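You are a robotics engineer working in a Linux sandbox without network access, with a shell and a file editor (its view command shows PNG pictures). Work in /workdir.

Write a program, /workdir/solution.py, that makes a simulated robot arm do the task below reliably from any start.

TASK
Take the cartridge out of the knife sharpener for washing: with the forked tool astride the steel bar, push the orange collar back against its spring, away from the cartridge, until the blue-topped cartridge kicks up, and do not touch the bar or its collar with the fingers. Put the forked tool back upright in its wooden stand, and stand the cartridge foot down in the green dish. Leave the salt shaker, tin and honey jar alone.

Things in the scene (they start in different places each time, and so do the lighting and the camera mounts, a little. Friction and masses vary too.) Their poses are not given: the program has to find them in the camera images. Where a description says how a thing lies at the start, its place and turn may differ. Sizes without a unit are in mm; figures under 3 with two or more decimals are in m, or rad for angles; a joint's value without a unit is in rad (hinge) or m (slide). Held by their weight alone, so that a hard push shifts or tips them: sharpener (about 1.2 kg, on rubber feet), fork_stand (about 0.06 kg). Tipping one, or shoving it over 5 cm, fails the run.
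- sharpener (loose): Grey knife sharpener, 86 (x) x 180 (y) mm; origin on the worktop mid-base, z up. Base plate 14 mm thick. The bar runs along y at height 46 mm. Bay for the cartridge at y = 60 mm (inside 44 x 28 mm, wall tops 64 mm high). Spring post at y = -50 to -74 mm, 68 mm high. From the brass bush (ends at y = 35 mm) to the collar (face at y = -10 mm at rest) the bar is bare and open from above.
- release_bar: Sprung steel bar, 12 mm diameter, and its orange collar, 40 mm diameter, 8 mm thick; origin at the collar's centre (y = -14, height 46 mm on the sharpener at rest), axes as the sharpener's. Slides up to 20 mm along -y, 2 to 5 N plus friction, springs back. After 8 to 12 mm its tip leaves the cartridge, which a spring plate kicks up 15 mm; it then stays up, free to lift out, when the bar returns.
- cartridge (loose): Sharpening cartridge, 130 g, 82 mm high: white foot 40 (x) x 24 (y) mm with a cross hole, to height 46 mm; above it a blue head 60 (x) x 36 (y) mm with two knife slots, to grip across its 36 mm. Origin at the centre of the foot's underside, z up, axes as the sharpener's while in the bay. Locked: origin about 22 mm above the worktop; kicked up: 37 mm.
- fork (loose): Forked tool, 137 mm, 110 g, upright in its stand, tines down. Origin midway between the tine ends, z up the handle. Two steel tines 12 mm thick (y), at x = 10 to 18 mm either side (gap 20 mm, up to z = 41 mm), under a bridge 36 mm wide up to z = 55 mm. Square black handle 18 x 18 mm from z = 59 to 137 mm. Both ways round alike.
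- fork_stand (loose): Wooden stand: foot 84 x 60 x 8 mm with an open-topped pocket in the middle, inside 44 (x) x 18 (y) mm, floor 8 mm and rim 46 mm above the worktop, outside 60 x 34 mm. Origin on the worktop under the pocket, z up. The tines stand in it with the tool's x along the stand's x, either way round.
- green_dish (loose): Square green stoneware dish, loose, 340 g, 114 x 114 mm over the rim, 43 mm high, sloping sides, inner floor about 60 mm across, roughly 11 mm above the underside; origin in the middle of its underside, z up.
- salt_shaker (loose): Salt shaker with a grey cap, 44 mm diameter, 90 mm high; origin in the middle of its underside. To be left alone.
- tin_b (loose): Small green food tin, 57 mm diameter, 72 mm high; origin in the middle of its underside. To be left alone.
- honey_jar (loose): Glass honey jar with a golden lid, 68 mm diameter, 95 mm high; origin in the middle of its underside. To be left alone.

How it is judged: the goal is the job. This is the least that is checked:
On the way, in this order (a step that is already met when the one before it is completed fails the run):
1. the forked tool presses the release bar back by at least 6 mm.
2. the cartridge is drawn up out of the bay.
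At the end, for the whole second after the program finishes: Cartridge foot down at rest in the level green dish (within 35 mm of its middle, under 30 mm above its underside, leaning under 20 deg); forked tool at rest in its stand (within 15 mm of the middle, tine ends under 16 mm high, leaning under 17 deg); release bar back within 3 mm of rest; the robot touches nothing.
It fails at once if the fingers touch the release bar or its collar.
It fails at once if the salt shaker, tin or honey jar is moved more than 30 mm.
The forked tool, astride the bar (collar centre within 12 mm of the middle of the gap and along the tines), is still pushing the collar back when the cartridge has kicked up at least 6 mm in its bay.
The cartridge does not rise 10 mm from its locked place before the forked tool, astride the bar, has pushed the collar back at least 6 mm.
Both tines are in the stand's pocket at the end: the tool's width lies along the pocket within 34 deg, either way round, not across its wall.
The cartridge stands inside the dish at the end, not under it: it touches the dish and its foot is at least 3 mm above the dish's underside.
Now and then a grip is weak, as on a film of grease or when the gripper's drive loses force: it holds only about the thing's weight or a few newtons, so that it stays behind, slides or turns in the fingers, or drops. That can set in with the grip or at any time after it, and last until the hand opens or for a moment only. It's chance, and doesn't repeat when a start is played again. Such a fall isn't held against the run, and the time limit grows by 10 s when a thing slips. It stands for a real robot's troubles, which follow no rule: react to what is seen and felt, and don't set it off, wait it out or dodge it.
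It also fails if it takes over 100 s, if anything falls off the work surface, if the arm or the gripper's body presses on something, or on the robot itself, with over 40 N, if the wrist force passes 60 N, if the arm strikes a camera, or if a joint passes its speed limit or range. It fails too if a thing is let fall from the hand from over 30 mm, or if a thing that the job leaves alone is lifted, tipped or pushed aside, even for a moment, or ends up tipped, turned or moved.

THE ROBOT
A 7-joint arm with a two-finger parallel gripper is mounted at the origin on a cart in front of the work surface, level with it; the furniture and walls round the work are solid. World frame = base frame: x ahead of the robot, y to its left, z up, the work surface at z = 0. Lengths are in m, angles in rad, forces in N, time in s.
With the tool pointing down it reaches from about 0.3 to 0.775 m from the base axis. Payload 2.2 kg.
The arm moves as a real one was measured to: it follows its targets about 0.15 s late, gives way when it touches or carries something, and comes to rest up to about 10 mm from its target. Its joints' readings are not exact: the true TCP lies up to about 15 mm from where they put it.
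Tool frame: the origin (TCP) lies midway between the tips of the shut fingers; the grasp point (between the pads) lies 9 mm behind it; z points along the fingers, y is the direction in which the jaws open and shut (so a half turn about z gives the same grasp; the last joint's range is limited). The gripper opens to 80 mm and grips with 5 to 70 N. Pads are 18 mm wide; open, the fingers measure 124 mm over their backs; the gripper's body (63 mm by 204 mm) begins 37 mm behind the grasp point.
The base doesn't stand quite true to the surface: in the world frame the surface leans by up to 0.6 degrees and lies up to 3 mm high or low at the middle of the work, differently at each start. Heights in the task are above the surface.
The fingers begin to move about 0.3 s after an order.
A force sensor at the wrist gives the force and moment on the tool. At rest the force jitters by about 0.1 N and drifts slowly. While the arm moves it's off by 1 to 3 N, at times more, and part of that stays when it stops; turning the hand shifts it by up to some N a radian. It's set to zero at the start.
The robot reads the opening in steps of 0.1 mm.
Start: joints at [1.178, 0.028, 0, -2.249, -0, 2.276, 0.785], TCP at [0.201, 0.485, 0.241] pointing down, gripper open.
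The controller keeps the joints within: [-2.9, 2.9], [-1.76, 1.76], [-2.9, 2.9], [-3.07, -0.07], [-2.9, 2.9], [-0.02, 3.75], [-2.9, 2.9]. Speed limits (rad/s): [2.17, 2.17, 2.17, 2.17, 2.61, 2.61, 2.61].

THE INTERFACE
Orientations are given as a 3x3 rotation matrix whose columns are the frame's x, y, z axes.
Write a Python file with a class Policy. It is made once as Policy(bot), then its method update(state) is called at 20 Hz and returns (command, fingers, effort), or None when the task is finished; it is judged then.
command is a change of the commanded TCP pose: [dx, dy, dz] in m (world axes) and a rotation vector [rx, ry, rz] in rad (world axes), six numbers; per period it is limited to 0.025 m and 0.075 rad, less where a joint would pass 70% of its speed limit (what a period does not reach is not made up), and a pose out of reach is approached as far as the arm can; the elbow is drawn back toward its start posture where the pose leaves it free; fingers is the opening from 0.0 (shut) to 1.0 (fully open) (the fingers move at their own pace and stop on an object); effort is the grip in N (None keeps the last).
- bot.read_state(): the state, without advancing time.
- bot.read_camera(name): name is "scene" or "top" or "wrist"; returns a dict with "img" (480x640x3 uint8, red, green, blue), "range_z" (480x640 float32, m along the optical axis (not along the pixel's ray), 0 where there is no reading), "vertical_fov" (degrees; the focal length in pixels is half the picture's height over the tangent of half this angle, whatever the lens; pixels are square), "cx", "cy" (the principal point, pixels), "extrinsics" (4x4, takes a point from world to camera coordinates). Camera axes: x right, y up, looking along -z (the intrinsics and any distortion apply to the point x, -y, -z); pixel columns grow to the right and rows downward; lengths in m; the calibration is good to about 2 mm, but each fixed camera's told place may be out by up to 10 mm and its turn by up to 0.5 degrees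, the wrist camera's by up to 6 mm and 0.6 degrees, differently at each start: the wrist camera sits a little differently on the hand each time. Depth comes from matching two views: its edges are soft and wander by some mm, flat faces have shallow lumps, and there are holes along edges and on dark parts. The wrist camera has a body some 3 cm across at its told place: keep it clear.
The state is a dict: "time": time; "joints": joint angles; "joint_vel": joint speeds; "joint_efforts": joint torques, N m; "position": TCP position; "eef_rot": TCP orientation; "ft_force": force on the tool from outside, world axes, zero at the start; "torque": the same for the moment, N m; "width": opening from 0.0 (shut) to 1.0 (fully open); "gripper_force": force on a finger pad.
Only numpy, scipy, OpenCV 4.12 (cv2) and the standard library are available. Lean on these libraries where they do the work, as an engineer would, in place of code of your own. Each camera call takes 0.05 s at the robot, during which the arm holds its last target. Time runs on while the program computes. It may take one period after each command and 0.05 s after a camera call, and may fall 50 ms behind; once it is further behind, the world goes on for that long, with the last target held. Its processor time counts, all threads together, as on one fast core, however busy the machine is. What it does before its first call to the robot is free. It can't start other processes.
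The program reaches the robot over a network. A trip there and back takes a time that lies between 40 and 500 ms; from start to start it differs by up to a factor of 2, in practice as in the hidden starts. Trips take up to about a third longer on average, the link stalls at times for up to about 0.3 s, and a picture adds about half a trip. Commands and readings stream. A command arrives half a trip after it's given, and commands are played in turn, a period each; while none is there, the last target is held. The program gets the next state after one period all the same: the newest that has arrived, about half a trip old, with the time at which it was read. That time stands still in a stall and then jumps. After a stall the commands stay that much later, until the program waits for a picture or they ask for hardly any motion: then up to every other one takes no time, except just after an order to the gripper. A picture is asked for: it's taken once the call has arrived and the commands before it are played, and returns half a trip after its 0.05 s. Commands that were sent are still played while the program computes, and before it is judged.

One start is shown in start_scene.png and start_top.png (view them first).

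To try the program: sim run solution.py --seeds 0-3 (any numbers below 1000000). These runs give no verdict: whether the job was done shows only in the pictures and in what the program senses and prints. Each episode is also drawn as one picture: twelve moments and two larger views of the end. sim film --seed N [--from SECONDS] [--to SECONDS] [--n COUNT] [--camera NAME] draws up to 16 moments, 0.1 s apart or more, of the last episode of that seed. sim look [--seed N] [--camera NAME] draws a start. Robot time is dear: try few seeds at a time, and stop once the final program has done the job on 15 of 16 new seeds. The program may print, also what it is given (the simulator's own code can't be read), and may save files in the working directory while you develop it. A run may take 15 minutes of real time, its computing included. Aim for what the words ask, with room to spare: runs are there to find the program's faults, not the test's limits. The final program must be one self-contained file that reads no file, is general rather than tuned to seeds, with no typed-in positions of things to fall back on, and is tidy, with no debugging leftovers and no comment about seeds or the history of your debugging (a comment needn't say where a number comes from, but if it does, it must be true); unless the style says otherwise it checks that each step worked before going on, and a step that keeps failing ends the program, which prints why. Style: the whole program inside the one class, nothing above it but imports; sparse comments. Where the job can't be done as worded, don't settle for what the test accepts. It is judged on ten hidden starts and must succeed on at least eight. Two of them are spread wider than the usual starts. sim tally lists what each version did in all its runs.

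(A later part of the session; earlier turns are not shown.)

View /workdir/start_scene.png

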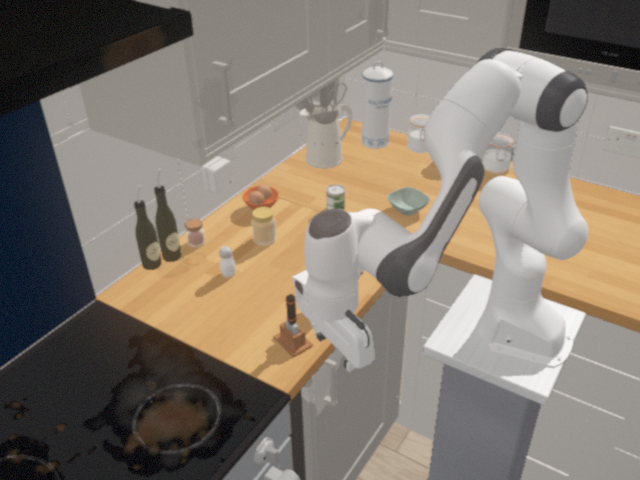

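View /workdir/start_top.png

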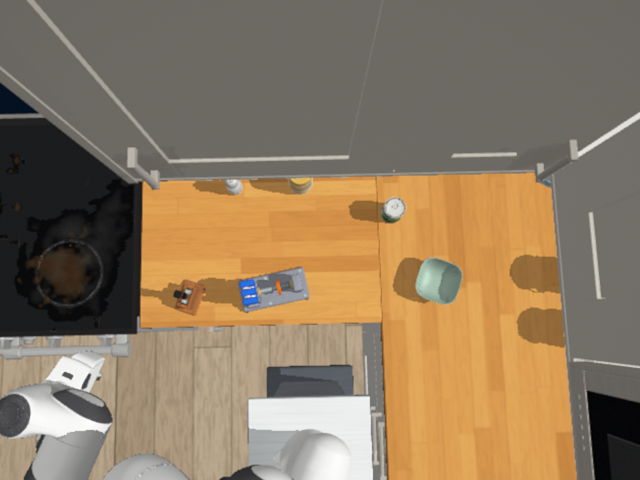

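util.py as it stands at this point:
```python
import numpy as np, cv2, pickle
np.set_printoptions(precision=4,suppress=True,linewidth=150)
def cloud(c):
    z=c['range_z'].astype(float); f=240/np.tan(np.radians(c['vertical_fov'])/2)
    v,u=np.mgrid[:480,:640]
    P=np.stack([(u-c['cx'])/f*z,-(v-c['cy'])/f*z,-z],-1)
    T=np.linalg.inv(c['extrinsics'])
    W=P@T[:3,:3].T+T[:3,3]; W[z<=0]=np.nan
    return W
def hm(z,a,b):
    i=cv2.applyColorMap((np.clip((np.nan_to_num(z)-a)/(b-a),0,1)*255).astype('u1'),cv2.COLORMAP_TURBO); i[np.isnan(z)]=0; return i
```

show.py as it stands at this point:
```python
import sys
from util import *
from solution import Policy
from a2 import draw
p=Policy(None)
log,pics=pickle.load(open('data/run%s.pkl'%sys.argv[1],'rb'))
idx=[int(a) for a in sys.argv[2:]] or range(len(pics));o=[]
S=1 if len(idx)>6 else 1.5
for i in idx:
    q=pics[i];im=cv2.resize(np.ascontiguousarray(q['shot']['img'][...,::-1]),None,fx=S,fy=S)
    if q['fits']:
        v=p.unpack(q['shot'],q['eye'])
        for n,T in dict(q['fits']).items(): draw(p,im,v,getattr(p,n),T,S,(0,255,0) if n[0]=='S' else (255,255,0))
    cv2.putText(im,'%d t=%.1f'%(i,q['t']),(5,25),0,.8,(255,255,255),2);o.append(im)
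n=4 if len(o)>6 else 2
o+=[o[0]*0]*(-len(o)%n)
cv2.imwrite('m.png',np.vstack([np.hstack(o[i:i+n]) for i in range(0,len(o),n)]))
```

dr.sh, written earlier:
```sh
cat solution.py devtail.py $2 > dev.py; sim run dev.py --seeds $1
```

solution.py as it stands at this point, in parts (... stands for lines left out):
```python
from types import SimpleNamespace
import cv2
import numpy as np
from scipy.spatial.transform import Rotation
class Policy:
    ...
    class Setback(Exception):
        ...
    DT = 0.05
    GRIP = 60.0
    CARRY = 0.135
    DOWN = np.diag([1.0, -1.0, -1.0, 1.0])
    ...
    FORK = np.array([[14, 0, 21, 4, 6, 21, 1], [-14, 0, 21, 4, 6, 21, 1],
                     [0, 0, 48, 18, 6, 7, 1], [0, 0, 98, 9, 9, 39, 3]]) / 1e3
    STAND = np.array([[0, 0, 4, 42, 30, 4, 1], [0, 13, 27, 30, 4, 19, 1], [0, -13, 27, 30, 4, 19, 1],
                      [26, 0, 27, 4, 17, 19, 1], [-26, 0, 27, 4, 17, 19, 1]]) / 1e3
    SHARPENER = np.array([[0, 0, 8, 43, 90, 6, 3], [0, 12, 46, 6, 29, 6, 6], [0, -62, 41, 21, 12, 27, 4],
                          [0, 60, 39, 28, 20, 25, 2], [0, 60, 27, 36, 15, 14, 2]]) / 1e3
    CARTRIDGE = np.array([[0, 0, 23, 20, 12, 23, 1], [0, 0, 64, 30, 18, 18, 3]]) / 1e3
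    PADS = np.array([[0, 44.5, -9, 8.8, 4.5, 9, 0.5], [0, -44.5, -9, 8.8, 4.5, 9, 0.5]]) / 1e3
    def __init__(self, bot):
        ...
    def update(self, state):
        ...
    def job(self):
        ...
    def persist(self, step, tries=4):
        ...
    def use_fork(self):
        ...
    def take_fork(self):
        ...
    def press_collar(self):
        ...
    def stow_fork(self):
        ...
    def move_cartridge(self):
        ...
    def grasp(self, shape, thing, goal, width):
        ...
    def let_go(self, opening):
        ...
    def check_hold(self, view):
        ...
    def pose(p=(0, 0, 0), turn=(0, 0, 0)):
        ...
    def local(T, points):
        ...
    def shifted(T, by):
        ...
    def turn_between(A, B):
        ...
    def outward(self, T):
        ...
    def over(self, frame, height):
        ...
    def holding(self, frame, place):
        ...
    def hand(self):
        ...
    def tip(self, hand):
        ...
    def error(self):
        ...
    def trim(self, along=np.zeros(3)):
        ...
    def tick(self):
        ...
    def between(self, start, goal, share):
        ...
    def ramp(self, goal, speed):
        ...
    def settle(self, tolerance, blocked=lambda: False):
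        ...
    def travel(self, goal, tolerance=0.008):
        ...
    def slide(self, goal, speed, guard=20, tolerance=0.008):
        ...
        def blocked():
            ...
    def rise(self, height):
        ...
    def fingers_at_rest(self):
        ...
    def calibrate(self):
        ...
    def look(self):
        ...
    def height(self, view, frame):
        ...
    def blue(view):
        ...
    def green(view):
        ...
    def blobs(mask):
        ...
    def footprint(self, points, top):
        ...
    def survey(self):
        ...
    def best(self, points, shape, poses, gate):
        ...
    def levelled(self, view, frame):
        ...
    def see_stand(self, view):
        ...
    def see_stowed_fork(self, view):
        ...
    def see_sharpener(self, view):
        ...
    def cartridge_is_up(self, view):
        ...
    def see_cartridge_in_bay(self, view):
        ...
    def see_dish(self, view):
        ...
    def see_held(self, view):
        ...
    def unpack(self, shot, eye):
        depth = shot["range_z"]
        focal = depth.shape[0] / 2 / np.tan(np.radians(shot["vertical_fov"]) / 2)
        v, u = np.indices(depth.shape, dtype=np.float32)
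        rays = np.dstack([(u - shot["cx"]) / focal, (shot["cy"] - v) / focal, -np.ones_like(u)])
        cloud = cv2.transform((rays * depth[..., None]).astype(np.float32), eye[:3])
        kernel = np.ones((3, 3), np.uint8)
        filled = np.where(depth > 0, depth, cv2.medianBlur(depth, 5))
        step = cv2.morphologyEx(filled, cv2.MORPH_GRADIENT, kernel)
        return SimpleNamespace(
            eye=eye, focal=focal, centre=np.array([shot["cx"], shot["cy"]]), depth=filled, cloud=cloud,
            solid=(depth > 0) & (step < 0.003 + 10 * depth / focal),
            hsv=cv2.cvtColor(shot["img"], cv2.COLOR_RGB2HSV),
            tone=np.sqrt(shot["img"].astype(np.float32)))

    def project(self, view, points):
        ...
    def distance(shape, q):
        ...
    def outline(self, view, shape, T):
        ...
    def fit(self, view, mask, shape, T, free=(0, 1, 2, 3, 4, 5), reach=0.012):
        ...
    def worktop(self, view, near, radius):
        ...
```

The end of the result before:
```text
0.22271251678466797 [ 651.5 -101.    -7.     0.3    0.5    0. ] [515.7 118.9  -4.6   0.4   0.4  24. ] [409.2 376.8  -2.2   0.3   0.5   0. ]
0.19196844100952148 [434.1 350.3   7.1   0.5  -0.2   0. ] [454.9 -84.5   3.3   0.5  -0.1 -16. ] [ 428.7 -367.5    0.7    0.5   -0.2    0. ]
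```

```bash
cd /workdir; cat > a3.py <<'E'
from util import *
from solution import Policy
import glob
shots=[pickle.load(open('data/ex1_%d.pkl'%k,'rb'))[1][0][1] for k in(0,1)]+[pickle.load(open(glob.glob('data/start*')[0],'rb'))['top']]
p=Policy(None);o=[]
for shot in shots:
    view=p.unpack(shot,np.linalg.inv(shot['extrinsics']));top=p.worktop(view,np.array([.45,0]),.4);h=p.height(view,top)
    reach = np.linalg.norm(view.cloud[..., :2], axis=2)
    clear = cv2.dilate(((abs(h) > 0.2) & (view.depth > 0)).astype(np.uint8), np.ones((9, 9))) == 0
    clear &= (view.depth > 0) & (reach > 0.28) & (reach < 0.8) & (view.cloud[..., 0] > 0.15)
    for b in p.blobs(clear&(h>.03)): print(np.median(view.cloud[b],0),b.sum(),np.percentile(h[b],[25,50,75,95]),np.percentile(view.hsv[b][:,2],[5,20]),(h[b]>.11).sum())
    print()
    o.append(np.hstack([shot['img'][160:340,130:480,::-1],hm(np.where(clear,h,np.nan),0,.15)[160:340,130:480]]))
cv2.imwrite('m.png',cv2.resize(np.vstack(o),None,fx=2.5,fy=2.5))
E
python3 a3.py
```

View /workdir/m.png

```text
[0.488  0.1738 0.0923] 237 [0.0626 0.0963 0.1024 0.1061] [71.  96.4] 0
[ 0.6413 -0.0971  0.0593] 200 [0.0601 0.0661 0.0685 0.0721] [ 67.  143.8] 0
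[0.6719 0.0016 0.0615] 129 [0.0519 0.0682 0.0893 0.0954] [100. 102.] 0
[0.6205 0.214  0.0539] 108 [0.0443 0.0588 0.0756 0.0881] [111.35 119.8 ] 0
[0.4014 0.3956 0.0318] 57 [0.0318 0.0338 0.0367 0.04  ] [138.8 140. ] 0
[0.4922 0.3713 0.0309] 49 [0.0318 0.0338 0.0355 0.0373] [122.  123.6] 0
[ 0.4297 -0.3123  0.0319] 48 [0.0354 0.0383 0.0421 0.0448] [ 92.45 148.8 ] 0
[0.4648 0.3101 0.0296] 26 [0.0312 0.0327 0.0352 0.0377] [116.75 120.  ] 0

[ 0.6797 -0.0298  0.0962] 177 [0.0728 0.0917 0.0962 0.1015] [ 94.  120.4] 0
[0.4183 0.349  0.0501] 131 [0.0379 0.043  0.0587 0.1262] [13.5 62. ] 19
[ 0.6472 -0.1469  0.0736] 129 [0.0673 0.0703 0.0724 0.0758] [ 95.4 197. ] 0
[ 0.4572 -0.0824  0.0492] 96 [0.0384 0.0459 0.0512 0.0588] [ 97.75 125.  ] 0
[ 0.4777 -0.3849  0.0345] 61 [0.0318 0.034  0.0366 0.0392] [129. 145.] 0
[ 0.4634 -0.0248  0.1067] 59 [0.1003 0.1029 0.105  0.1111] [156.9 180.6] 4
[ 0.4521 -0.1483  0.0658] 47 [0.0473 0.0632 0.0698 0.0737] [112.1 153.8] 0
[0.6291 0.1668 0.0887] 25 [0.0701 0.0827 0.0875 0.0908] [100.6 118.2] 0
[ 0.3895 -0.403   0.0332] 22 [0.0316 0.0329 0.0355 0.039 ] [154. 157.] 0
[ 0.3701 -0.359   0.0322] 21 [0.0312 0.0317 0.0347 0.0373] [125. 134.] 0

[0.6702 0.0288 0.0973] 317 [0.0672 0.086  0.0918 0.0967] [119.  137.2] 0
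[0.4468 0.1238 0.109 ] 227 [0.0739 0.0962 0.1012 0.1052] [ 83.3 121.2] 0
[0.4275 0.0389 0.0608] 177 [0.0381 0.0485 0.0598 0.0698] [ 91.8 112.4] 0
[ 0.676  -0.1652  0.0766] 160 [0.0641 0.0667 0.0687 0.0714] [100.85 192.6 ] 0
[0.6549 0.1699 0.0665] 50 [0.0414 0.0541 0.0669 0.078 ] [113.  122.4] 0
[0.4462 0.2473 0.0461] 39 [0.0311 0.0326 0.0345 0.0371] [129.9 133. ] 0
[ 0.3496 -0.2302  0.0473] 36 [0.0343 0.0369 0.0389 0.0415] [102.5 112. ] 0
[0.5511 0.2717 0.0449] 22 [0.0305 0.0313 0.0327 0.0373] [116.2 126. ] 0
```

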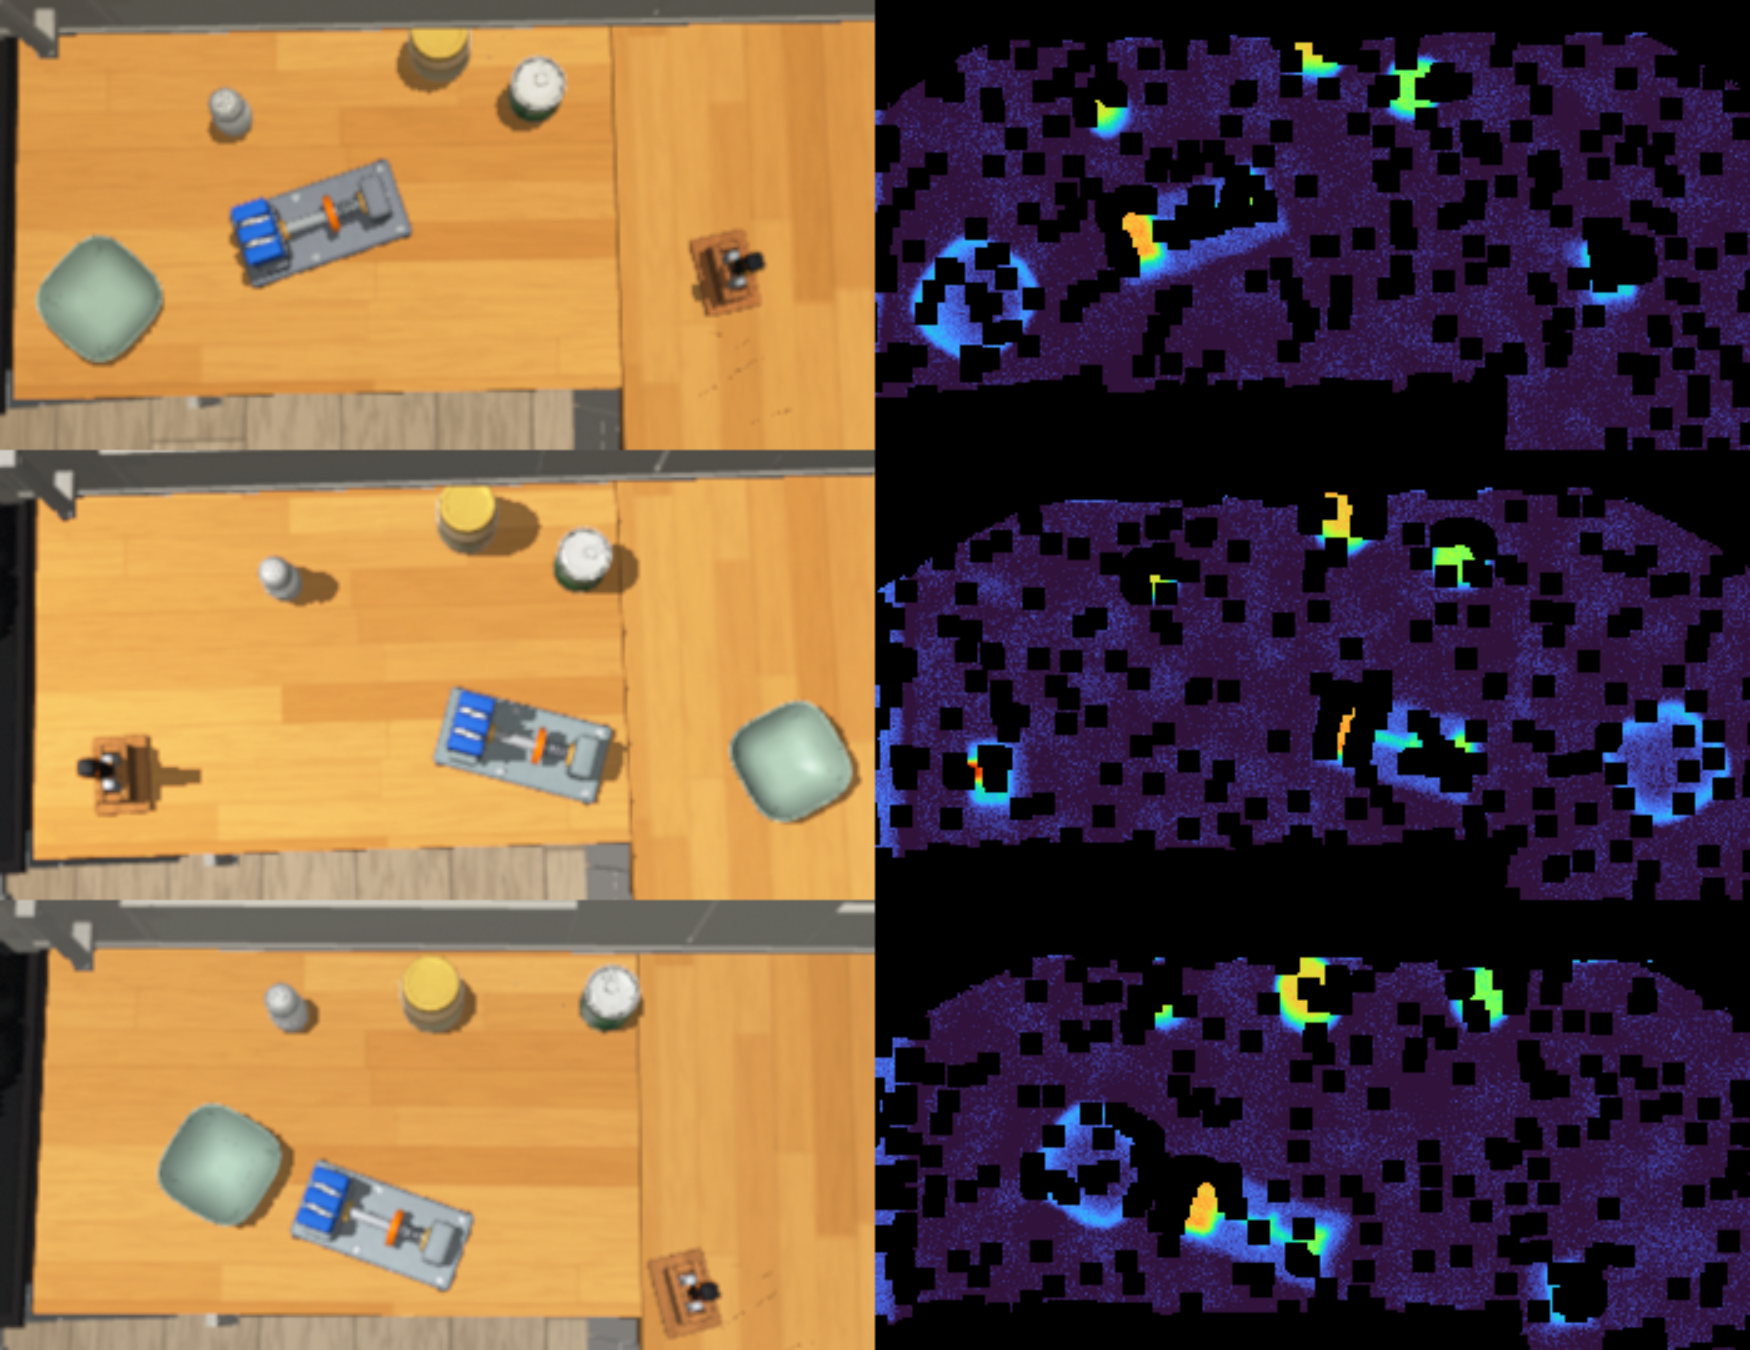

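```bash
cd /workdir; python3 - <<'E'
s=open('solution.py').read()
a='''        cloud = cv2.transform((rays * depth[..., None]).astype(np.float32), eye[:3])
        kernel = np.ones((3, 3), np.uint8)
        filled = np.where(depth > 0, depth, cv2.medianBlur(depth, 5))
        step = cv2.morphologyEx(filled, cv2.MORPH_GRADIENT, kernel)
'''
b='''        filled = np.where(depth > 0, depth, cv2.medianBlur(depth, 5))
        cloud = cv2.transform((rays * filled[..., None]).astype(np.float32), eye[:3])
        step = cv2.morphologyEx(filled, cv2.MORPH_GRADIENT, np.ones((3, 3), np.uint8))
'''
assert a in s
open('solution.py','w').write(s.replace(a,b))
E
python3 a3.py; bash dr.sh 1-2; cat data/run*.txt
```

```text
[0.5131 0.1664 0.0588] 944 [0.0449 0.0637 0.0959 0.1048] [ 78. 114.] 1
[ 0.6471 -0.1023  0.0573] 440 [0.0556 0.0644 0.0677 0.0709] [ 70.95 157.  ] 0
[ 0.4525 -0.2977  0.0387] 416 [0.0383 0.0452 0.0955 0.1367] [30. 67.] 79
[0.6764 0.0008 0.068 ] 281 [0.0549 0.0746 0.0911 0.0966] [100. 108.] 0
[0.442  0.4008 0.0313] 262 [0.0318 0.0339 0.0364 0.04  ] [123.  130.2] 0
[0.6276 0.2173 0.0609] 249 [0.0483 0.0661 0.0822 0.0889] [116.  131.6] 0
[0.3813 0.3594 0.03  ] 40 [0.0313 0.0321 0.0332 0.0373] [128.9 133. ] 0
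[0.4674 0.3103 0.0292] 31 [0.0312 0.0322 0.0347 0.0372] [115. 120.] 0

[ 0.4563 -0.0515  0.0666] 906 [0.0452 0.0633 0.0951 0.1049] [ 93. 125.] 6
[ 0.6875 -0.0319  0.0945] 545 [0.0696 0.09   0.0959 0.1011] [ 98. 120.] 4
[ 0.6457 -0.1539  0.071 ] 427 [0.0567 0.0677 0.0714 0.0747] [ 84.6 155.2] 0
[0.4338 0.3441 0.0534] 426 [0.0394 0.0463 0.0804 0.1331] [27. 64.] 58
[0.6314 0.17   0.079 ] 232 [0.0511 0.0728 0.0837 0.0919] [102.  118.2] 0
[ 0.3918 -0.4054  0.0334] 130 [0.0314 0.0331 0.0349 0.0375] [132.9 148.8] 0
[ 0.4763 -0.3795  0.0338] 85 [0.0317 0.033  0.0364 0.0393] [119.4 129.8] 0

[0.4431 0.108  0.0776] 928 [0.0471 0.0654 0.0959 0.1041] [ 88. 134.] 0
[0.6722 0.0206 0.0991] 646 [0.0672 0.0879 0.0925 0.0968] [116. 131.] 0
[ 0.6748 -0.1627  0.0747] 440 [0.0551 0.0648 0.0679 0.071 ] [ 98. 150.] 0
[ 0.3686 -0.2396  0.0562] 364 [0.0382 0.0459 0.0984 0.1368] [ 39.15 102.2 ] 75
[0.663  0.1761 0.0799] 230 [0.0466 0.0674 0.0816 0.0883] [120.  133.8] 0
[0.5072 0.2933 0.0466] 136 [0.0316 0.0329 0.035  0.039 ] [119.75 123.  ] 0
[0.532  0.1962 0.0461] 81 [0.0315 0.0331 0.0359 0.0378] [124. 149.] 0
[0.4485 0.2475 0.046 ] 41 [0.0311 0.0323 0.0343 0.0371] [129. 133.] 0

seed 1: ran (52.46 s, 0.72 s of it while the program computed)
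  peaks (forces smoothed over 0.04 s; joint_speed as a share of its limit): {'wrist_N': 5.25, 'joint_speed': 0.37}
  printed:
    Done at 50.9 s
    saved run 0 lag 0.25
seed 2: ran (51.28 s, 0.6 s of it while the program computed)
  peaks (forces smoothed over 0.04 s; joint_speed as a share of its limit): {'wrist_N': 4.17, 'joint_speed': 0.42}
  printed:
    Done at 49.7 s
    saved run 1 lag 0.26
seed 1 drawn, picture: /workdir/pics/film_5_1.png
seed 2 drawn, picture: /workdir/pics/film_5_2.png
2 run
  0.0   pic 0 PADS [-1.7, -3.4, -1.1, 0.0, 0.0, 0.0] area 502 moved [-1.7, -3.4, -1.1, 0.0, 0.0, 0.0]
  3.5 travel 3.5s tip [ 460. -313.  183.] err [3.1 0.7 0.3] [1.6 0.3 0.1]
  3.5   pic 2 STAND [465.3, -320.5, 7.1, -1.0, 0.2, 13.5] area 2197 moved [-3.8, 0.1, -0.0, 0.0, -0.0, 1.5]
  3.5   pic 2 FORK [465.2, -320.4, 14.9, -1.0, 0.3, 13.5] area 686 moved [-0.1, 0.0, -0.2, 0.0, 0.1, -0.0]
  4.9 travel 1.4s tip [ 466. -318.  167.] err [ 0.7 -1.4 -0.6] [-0.5 -0.2  0.5]
  4.9   pic 3 STAND [465.3, -320.8, 7.3, -1.1, 0.2, 13.3] area 2292 moved [-4.3, 0.5, 0.0, 0.0, -0.0, -0.2]
  4.9   pic 3 FORK [465.3, -320.8, 15.3, -1.3, 0.3, 13.3] area 722 moved [-0.1, -0.1, -0.1, -0.2, 0.1, 0.0]
  8.0 slide 3.2s True tip [ 465. -319.  116.] err [-0.3  0.2  0.1] [ 0. -0.  0.] F [-1.5 -0.2  0.1]
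 10.0 slide 1.1s True tip [ 466. -320.   70.] err [-0.9 -0.2  0.6] [ 0.4  0.9 -0.1] F [-1.3 -0.3 -0.8]
 10.0   pic 4 FORK [465.9, -318.2, 70.3, -1.7, -0.7, 14.1] area 915 moved [0.9, 0.2, -0.1, -0.1, -0.2, 0.7]
 10.0   in_hand [1.2, 0.2, -101.6, -0.1, -0.2, 0.7] gf 60.0 w 17.5
 10.9 slide 0.9s True tip [ 466. -319.  125.] err [-1.2 -0.2  4.7] [ 0.2  0.7 -0.1] F [-1.4 -0.1 -0.4]
 13.0 travel 2.2s tip [514. 138. 113.] err [ 6.6  1.  -0. ] [-0.3 -0.9 -0.2]
 13.0   pic 5 SHARPENER [533.2, 114.9, 7.0, -0.6, -0.8, 19.9] area 7000 moved [-4.8, 2.4, -0.0, -0.0, -0.0, -0.1]
 13.0   pic 5 FORK [508.4, 137.3, 113.3, 0.7, 1.2, 20.8] area 930 moved [-0.1, -0.2, -0.0, -0.1, 0.1, 0.5]
 13.0   in_hand [1.1, -0.0, -101.6, -0.2, -0.1, 1.3] gf 60.0 w 17.5
 16.2 slide 3.2s True tip [528. 127.  73.] err [ 0.8  0.4 -0.3] [0.4 0.2 0.5] F [-1.4 -0.4 -1.2]
 16.2   pic 6 SHARPENER [532.3, 115.5, 6.8, -0.5, -0.7, 19.9] area 6755 moved [-0.6, 0.9, -0.0, -0.0, -0.0, -0.1]
 16.2   pic 6 FORK [527.2, 126.7, 73.1, -0.8, -0.9, 20.1] area 901 moved [0.1, 0.3, 0.0, 0.2, -0.1, 0.6]
 16.2   in_hand [1.2, 0.3, -101.6, -0.0, -0.2, 1.8] gf 60.0 w 17.5
 18.1 slide 1.9s True tip [527. 127.  69.] err [0.9 0.2 0.5] [0.  0.1 0.1] F [-1.2 -0.  -1. ]
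 19.3 slide 1.2s True tip [528. 127.  32.] err [-0.6 -0.6 -0.1] [-0.1 -0.1  0.1] F [-1.1 -0.5 -1.4]
 21.5 slide 2.2s True tip [538.  98.  32.] err [-0.6 -0.3 -0.6] [-0.2  0.3 -0.1] F [-2.8  3.5 -1.9]
 22.9 slide 1.5s True tip [529. 123.  32.] err [-3.7  3.7  0.2] [-0.3  0.2 -0.6] F [-1.  -0.2 -0.8]
 24.0 slide 1.1s True tip [529. 123. 142.] err [ 1.3 -0.7  7.3] [-0.2  0.6  0.1] F [-0.8  0.4 -0. ]
 25.7 travel 1.8s tip [ 465. -318.  142.] err [3.4 4.3 1.9] [1.4 0.4 0.7]
 25.7   pic 8 FORK [462.7, -323.1, 140.1, -2.7, 0.0, 12.4] area 907 moved [-0.1, -0.3, -0.1, -0.2, 0.1, -0.3]
 25.7   in_hand [1.0, 0.0, -101.6, -0.2, -0.1, 1.5] gf 60.0 w 17.5
 25.7   pic 8 STAND [468.4, -324.9, 7.8, -1.2, 0.3, 13.4] area 2791 moved [2.0, -4.6, 0.0, 0.0, -0.0, 0.1]
 29.3 slide 3.6s True tip [ 468. -324.   68.] err [ 0.7 -0.5 -0.7] [-0.1  0.1 -0.6] F [-1.5 -0.3 -1.2]
 29.3   pic 9 FORK [467.9, -323.0, 68.5, -1.2, 0.1, 13.7] area 927 moved [0.1, 0.1, -0.0, 0.0, -0.0, -0.2]
 29.3   in_hand [1.1, 0.1, -101.6, -0.2, -0.1, 1.2] gf 60.0 w 17.5
 29.3   pic 9 STAND [469.0, -323.5, 7.6, -1.2, 0.2, 13.5] area 2509 moved [0.9, 1.2, -0.0, 0.0, -0.0, 0.1]
 31.4 slide 2.1s True tip [ 469. -322.   63.] err [-0.  -0.1  0.2] [ 0.2  0.3 -0. ] F [-1.5 -0.3 -0.7]
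 32.9 slide 1.5s True tip [ 469. -323.   16.] err [-0.6  0.7 -0.1] [ 0.1 -0.1  0. ] F [-1.5 -0.2 -0.8]
 34.9 slide 0.9s True tip [ 469. -320.  183.] err [-3.1  1.6  0.8] [0.7 1.  0.7] F [-1.5 -0.7  0.2]
 34.9   pic 10 STAND [469.0, -323.8, 7.8, -1.3, 0.2, 13.5] area 2344 moved [-4.1, 1.9, -0.0, 0.0, -0.0, -0.0]
 34.9   pic 10 FORK [469.9, -325.6, 15.6, -1.4, 0.1, 13.5] area 691 moved [0.4, -2.1, -0.2, -0.2, -0.1, -0.0]
 37.1 travel 2.2s tip [510. 173. 171.] err [ 5.6  1.6 -1.1] [-0.4 -1.  -0.2]
 37.1   pic 11 SHARPENER [533.6, 116.9, 7.2, -0.4, -0.8, 19.8] area 7467 moved [1.7, 0.8, 0.0, 0.0, 0.0, -0.1]
 37.1   pic 11 CARTRIDGE [512.4, 174.9, 43.9, -0.4, -1.0, 19.7] area 1359 moved [0.2, 1.4, 0.3, 0.0, -0.2, -0.1]
 38.3 travel 1.2s tip [511. 175. 139.] err [1.4 0.3 2. ] [-0.3 -1.  -0.4]
 38.3   pic 12 SHARPENER [533.1, 117.7, 7.0, -0.3, -0.8, 19.8] area 7581 moved [-0.1, 0.9, -0.0, 0.0, -0.0, 0.0]
 38.3   pic 12 CARTRIDGE [511.7, 175.6, 43.8, -0.2, -0.9, 19.7] area 1412 moved [-0.1, 1.5, 0.2, 0.1, -0.1, -0.1]
 39.6 slide 1.3s True tip [511. 176.  97.] err [ 0.4  0.  -1. ] [-0.1  0.   0. ] F [-1.2 -0.2  0.4]
 42.2 slide 1.6s True tip [511. 176.  88.] err [-5.1 -1.6  5.2] [-0.1  1.1  0.8] F [-1.4 -0.4 -0.8]
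 42.2   pic 13 CARTRIDGE [515.1, 178.8, 82.5, 1.3, -1.8, 18.9] area 1502 moved [-0.0, 1.8, -0.0, 1.1, -0.2, 0.2]
 42.2   in_hand [-0.2, 1.8, -53.9, 1.6, -0.1, -0.0] gf 59.7 w 35.5
 43.0 slide 0.8s True tip [510. 177. 118.] err [-1.   0.3  5.6] [0.  0.7 0.3] F [-0.9 -0.9  0.4]
 44.6 travel 1.6s tip [399. 359. 107.] err [ 3.8 -0.6  0.7] [-1.3  0.  -0.7]
 44.6   pic 14 CARTRIDGE [395.6, 359.0, 106.4, 1.5, 0.6, 0.7] area 1499 moved [-0.1, -0.1, 0.0, 0.1, 0.1, 0.2]
 44.6   in_hand [-0.3, 1.7, -53.8, 1.6, 0.0, 0.2] gf 59.7 w 35.5
 46.3 travel 1.7s tip [446. 350.  58.] err [ 1.7  0.5 -1.3] [ 0.1 -0.8  0.6]
 46.3   pic 15 CARTRIDGE [445.5, 349.8, 59.4, 0.5, -0.6, -0.5] area 1510 moved [0.4, 0.1, -0.1, 0.0, -0.3, 0.1]
 46.3   in_hand [0.1, 1.8, -54.0, 1.7, -0.3, 0.2] gf 59.7 w 35.5
 48.8 slide 2.5s False tip [447. 350.  20.] err [-1.2 -0.5  0. ] [ 0.1  0.2 -0.2] F [-2.1  0.   5. ]
 50.9 slide 1.0s True tip [446. 350. 154.] err [-1.3  0.3  6.9] [ 0.1  1.1 -0.3] F [-1.6 -0.   0.7]
 50.9   pic 16 CARTRIDGE [449.2, 350.3, 20.7, 6.4, 3.2, -0.4] area 1372 moved [2.3, -0.2, 1.6, 5.9, 4.2, -0.4]
  0.0   pic 0 PADS [-4.4, 1.2, 0.4, 0.0, 0.0, 0.0] area 468 moved [-4.4, 1.2, 0.4, 0.0, 0.0, 0.0]
  2.7 travel 2.7s tip [434. 357. 198.] err [ 3.7  4.4 -0.6] [ 1.1 -0.3 -1.1]
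  2.7   pic 2 STAND [438.5, 350.8, 8.3, 0.3, -1.6, 4.0] area 2372 moved [-4.4, -0.2, 0.0, 0.0, -0.0, -2.0]
  2.7   pic 2 FORK [438.6, 350.7, 16.4, 0.1, -1.7, 4.0] area 621 moved [0.3, -0.1, 0.2, -0.2, -0.1, -0.0]
  4.1 travel 1.4s tip [434. 350. 168.] err [-1.1 -1.6  2.2] [ 0.2 -0.7  1. ]
  4.1   pic 3 STAND [437.6, 351.4, 8.2, 0.3, -1.6, 4.0] area 2348 moved [-4.9, 0.1, -0.0, -0.0, 0.0, 0.1]
  4.1   pic 3 FORK [437.6, 351.4, 16.3, 0.3, -1.7, 4.0] area 716 moved [0.3, -0.0, 0.1, -0.0, -0.1, 0.0]
  6.3 slide 2.2s True tip [435. 351. 117.] err [0.2 0.1 0.2] [-0.2  0.1 -0.2] F [-0.4 -0.8  0. ]
  8.9 slide 1.7s True tip [435. 351.  72.] err [ 0.4 -0.1  5.8] [-0.4  0.1 -0.6] F [-0.6 -0.5 -1.2]
  8.9   pic 4 FORK [433.0, 350.5, 68.2, 0.3, -1.7, 6.2] area 876 moved [-1.5, -0.4, -0.3, -0.2, 0.1, 2.0]
  8.9   in_hand [-2.6, -0.4, -100.4, -0.4, 0.2, 1.7] gf 60.0 w 17.5
  9.8 slide 0.9s True tip [434. 350. 126.] err [-1.1 -1.9  3.5] [-0.4  0.2 -0.1] F [-0.5 -0.8 -0.4]
 12.0 travel 2.2s tip [458. -75. 122.] err [ 0.5 -0.5  3.3] [ 0.1 -1.4  0.6]
 12.0   pic 5 SHARPENER [456.9, -94.3, 4.2, -0.6, -1.3, -14.8] area 6868 moved [-3.7, 1.3, 0.0, 0.0, 0.0, 1.2]
 12.0   pic 5 FORK [457.8, -75.1, 119.2, 0.1, 1.2, -16.2] area 864 moved [-0.0, -0.1, 0.2, -0.2, 0.0, 0.4]
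 12.0   in_hand [-2.6, -0.5, -100.2, -0.5, 0.3, 2.1] gf 60.0 w 17.5
 14.3 slide 2.3s True tip [459. -82.  70.] err [-0.9  0.3 -0.1] [ 0.3  0.6 -0.2] F [-0.5 -0.1 -1.3]
 14.3   pic 6 SHARPENER [456.4, -92.0, 4.4, -0.5, -1.3, -14.7] area 6658 moved [-1.0, 2.1, -0.0, 0.0, 0.0, 0.1]
 14.3   pic 6 FORK [459.9, -82.0, 69.7, -0.6, -2.0, -14.9] area 851 moved [0.0, 0.2, -0.1, 0.1, -0.0, -0.2]
 14.3   in_hand [-2.6, -0.3, -100.3, -0.4, 0.2, 1.8] gf 60.0 w 17.5
 15.2 slide 0.9s True tip [458. -80.  66.] err [-0.5  0.   1. ] [ 0.1  0.1 -0.1] F [-1.  -0.1 -1.2]
 16.4 slide 1.2s True tip [459. -80.  29.] err [ 0.  -0.1 -1.5] [-0.1 -0.3 -0. ] F [-0.6 -0.5 -1.3]
 19.0 slide 2.6s True tip [ 451. -110.   29.] err [-1.1  0.1  1.7] [-0.3  0.   0.1] F [ 1.3  3.3 -1.2]
 20.2 slide 1.2s True tip [458. -84.  29.] err [2.3 3.6 0.1] [-0.4  0.1 -0.7] F [-0.7  0.  -1.2]
 21.2 slide 1.1s True tip [458. -84. 143.] err [-0.1 -1.6  2.9] [-0.1  1.1 -0.1] F [-1.8  0.4 -0.2]
 23.0 travel 1.8s tip [434. 351. 143.] err [ 4.6 -4.3  1.8] [-1.3  0.3 -0.5]
 23.0   pic 8 FORK [430.3, 355.1, 140.6, 1.6, -2.0, 4.7] area 838 moved [0.3, -0.1, -0.4, -0.0, -0.1, 0.2]
 23.0   in_hand [-2.3, -0.4, -100.7, -0.4, 0.1, 2.0] gf 60.0 w 17.5
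 23.0   pic 8 STAND [444.1, 353.2, 8.4, 0.1, -1.8, 4.6] area 2982 moved [6.6, 1.2, -0.0, 0.0, 0.0, 0.5]
 25.9 slide 2.9s True tip [442. 353.  68.] err [-0.1  0.4 -0.5] [0.5 0.3 0.3] F [-0.4 -0.6 -1.2]
 25.9   pic 9 FORK [441.4, 352.5, 69.7, -0.2, -1.9, 3.0] area 895 moved [-0.3, 0.1, 0.3, 0.1, 0.2, -1.1]
 25.9   in_hand [-2.6, -0.3, -100.4, -0.3, 0.3, 0.9] gf 60.0 w 17.5
 25.9   pic 9 STAND [441.6, 354.9, 8.3, 0.3, -1.7, 4.5] area 2504 moved [-2.4, 1.9, -0.0, -0.0, 0.0, -0.0]
 28.2 slide 2.3s True tip [440. 355.  63.] err [0.2 0.1 0.4] [-0.2  0.2 -0. ] F [-0.5 -0.4 -1. ]
 29.8 slide 1.5s True tip [441. 355.  16.] err [-0.2 -0.6 -0.2] [-0.1 -0.1  0. ] F [-0.8 -0.5 -1.4]
 31.9 slide 1.1s True tip [436. 354. 183.] err [-3.8 -2.8  1.6] [-0.5  1.  -0.3] F [-1.  -0.6 -0.1]
 31.9   pic 10 STAND [441.7, 354.9, 8.4, 0.3, -1.7, 4.3] area 2313 moved [-7.2, 0.3, 0.0, -0.0, -0.0, -0.3]
 31.9   pic 10 FORK [444.1, 355.1, 16.7, -0.0, -1.7, 4.3] area 636 moved [2.7, 0.1, 0.2, -0.3, 0.0, 0.0]
 34.5 travel 2.5s tip [468. -32. 169.] err [-1.7 -0.2  3.5] [ 0.7 -1.3  0.1]
 34.5   pic 11 SHARPENER [458.2, -90.8, 4.8, -0.3, -1.3, -15.0] area 7175 moved [1.4, 1.6, 0.0, 0.0, -0.0, -0.3]
 34.5   pic 11 CARTRIDGE [472.8, -31.0, 42.4, -0.3, -1.3, -14.9] area 1379 moved [-0.6, 1.5, 0.7, 0.0, 0.1, 0.1]
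 36.3 travel 1.8s tip [471. -30. 137.] err [ 0.5  0.1 -1.1] [-0.   0.1  0. ]
 36.3   pic 12 SHARPENER [457.9, -90.1, 4.8, -0.3, -1.4, -14.9] area 7337 moved [-0.5, 0.7, 0.0, 0.0, -0.0, 0.1]
 36.3   pic 12 CARTRIDGE [472.6, -30.1, 42.4, -0.2, -1.4, -15.0] area 1429 moved [-0.3, 1.7, 0.7, 0.1, -0.0, -0.1]
 39.5 slide 3.3s True tip [471. -30.  95.] err [-0.4 -0.3  0.1] [-0.3  0.3  0. ] F [-0.6 -0.2 -0.3]
 41.9 slide 1.2s True tip [472. -30.  87.] err [-0.4 -0.5  2.8] [-0.2  0.3 -0.3] F [-1.  -0.4 -1.7]
 41.9   pic 13 CARTRIDGE [469.2, -28.7, 80.6, -0.3, -0.9, -15.6] area 1639 moved [-2.0, -0.0, -5.6, -0.0, 0.4, -0.5]
 41.9   in_hand [-1.9, -0.1, -58.8, -0.3, 0.6, -0.8] gf 60.0 w 35.4
 42.8 slide 0.9s True tip [470. -29. 118.] err [-0.8 -0.8  2.9] [-0.2  0.4 -0.1] F [-0.7 -0.1 -0.5]
 44.6 travel 1.9s tip [ 388. -369.  111.] err [1.1 0.  1.8] [1.4 0.1 0.4]
 44.6   pic 14 CARTRIDGE [387.7, -367.7, 108.8, -0.5, -0.2, 0.2] area 1633 moved [-0.1, 0.1, -0.0, 0.2, 0.1, 0.5]
 44.6   in_hand [-1.9, 0.1, -58.8, -0.1, 0.7, -0.3] gf 60.0 w 35.4
 46.2 travel 1.6s tip [ 421. -374.   53.] err [ 0.8 -1.4  0.3] [-0.4 -0.5 -0.6]
 46.2   pic 15 CARTRIDGE [421.2, -371.9, 53.3, -0.1, -0.2, 0.3] area 1638 moved [0.1, 0.9, -0.0, 0.7, -0.1, -0.1]
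 46.2   in_hand [-1.8, 0.9, -58.8, 0.5, 0.5, -0.5] gf 60.0 w 35.4
 47.7 slide 1.5s False tip [ 422. -375.   18.] err [-1.   0.2 -0.2] [0.1 0.2 0.2] F [-0.3  0.   0.7]
 49.7 slide 1.0s True tip [ 422. -374.  157.] err [-1.6  0.8 -2.8] [ 0.5  1.1 -0. ] F [-0.3  0.1  0.7]
 49.7   pic 16 CARTRIDGE [422.1, -378.3, 17.2, -1.2, 4.1, 3.0] area 1314 moved [0.4, -3.6, 2.8, -0.0, 4.6, 3.1]
```

View /workdir/pics/film_5_1.png

```bash
cd /workdir; python3 show.py 1
```

View /workdir/m.png

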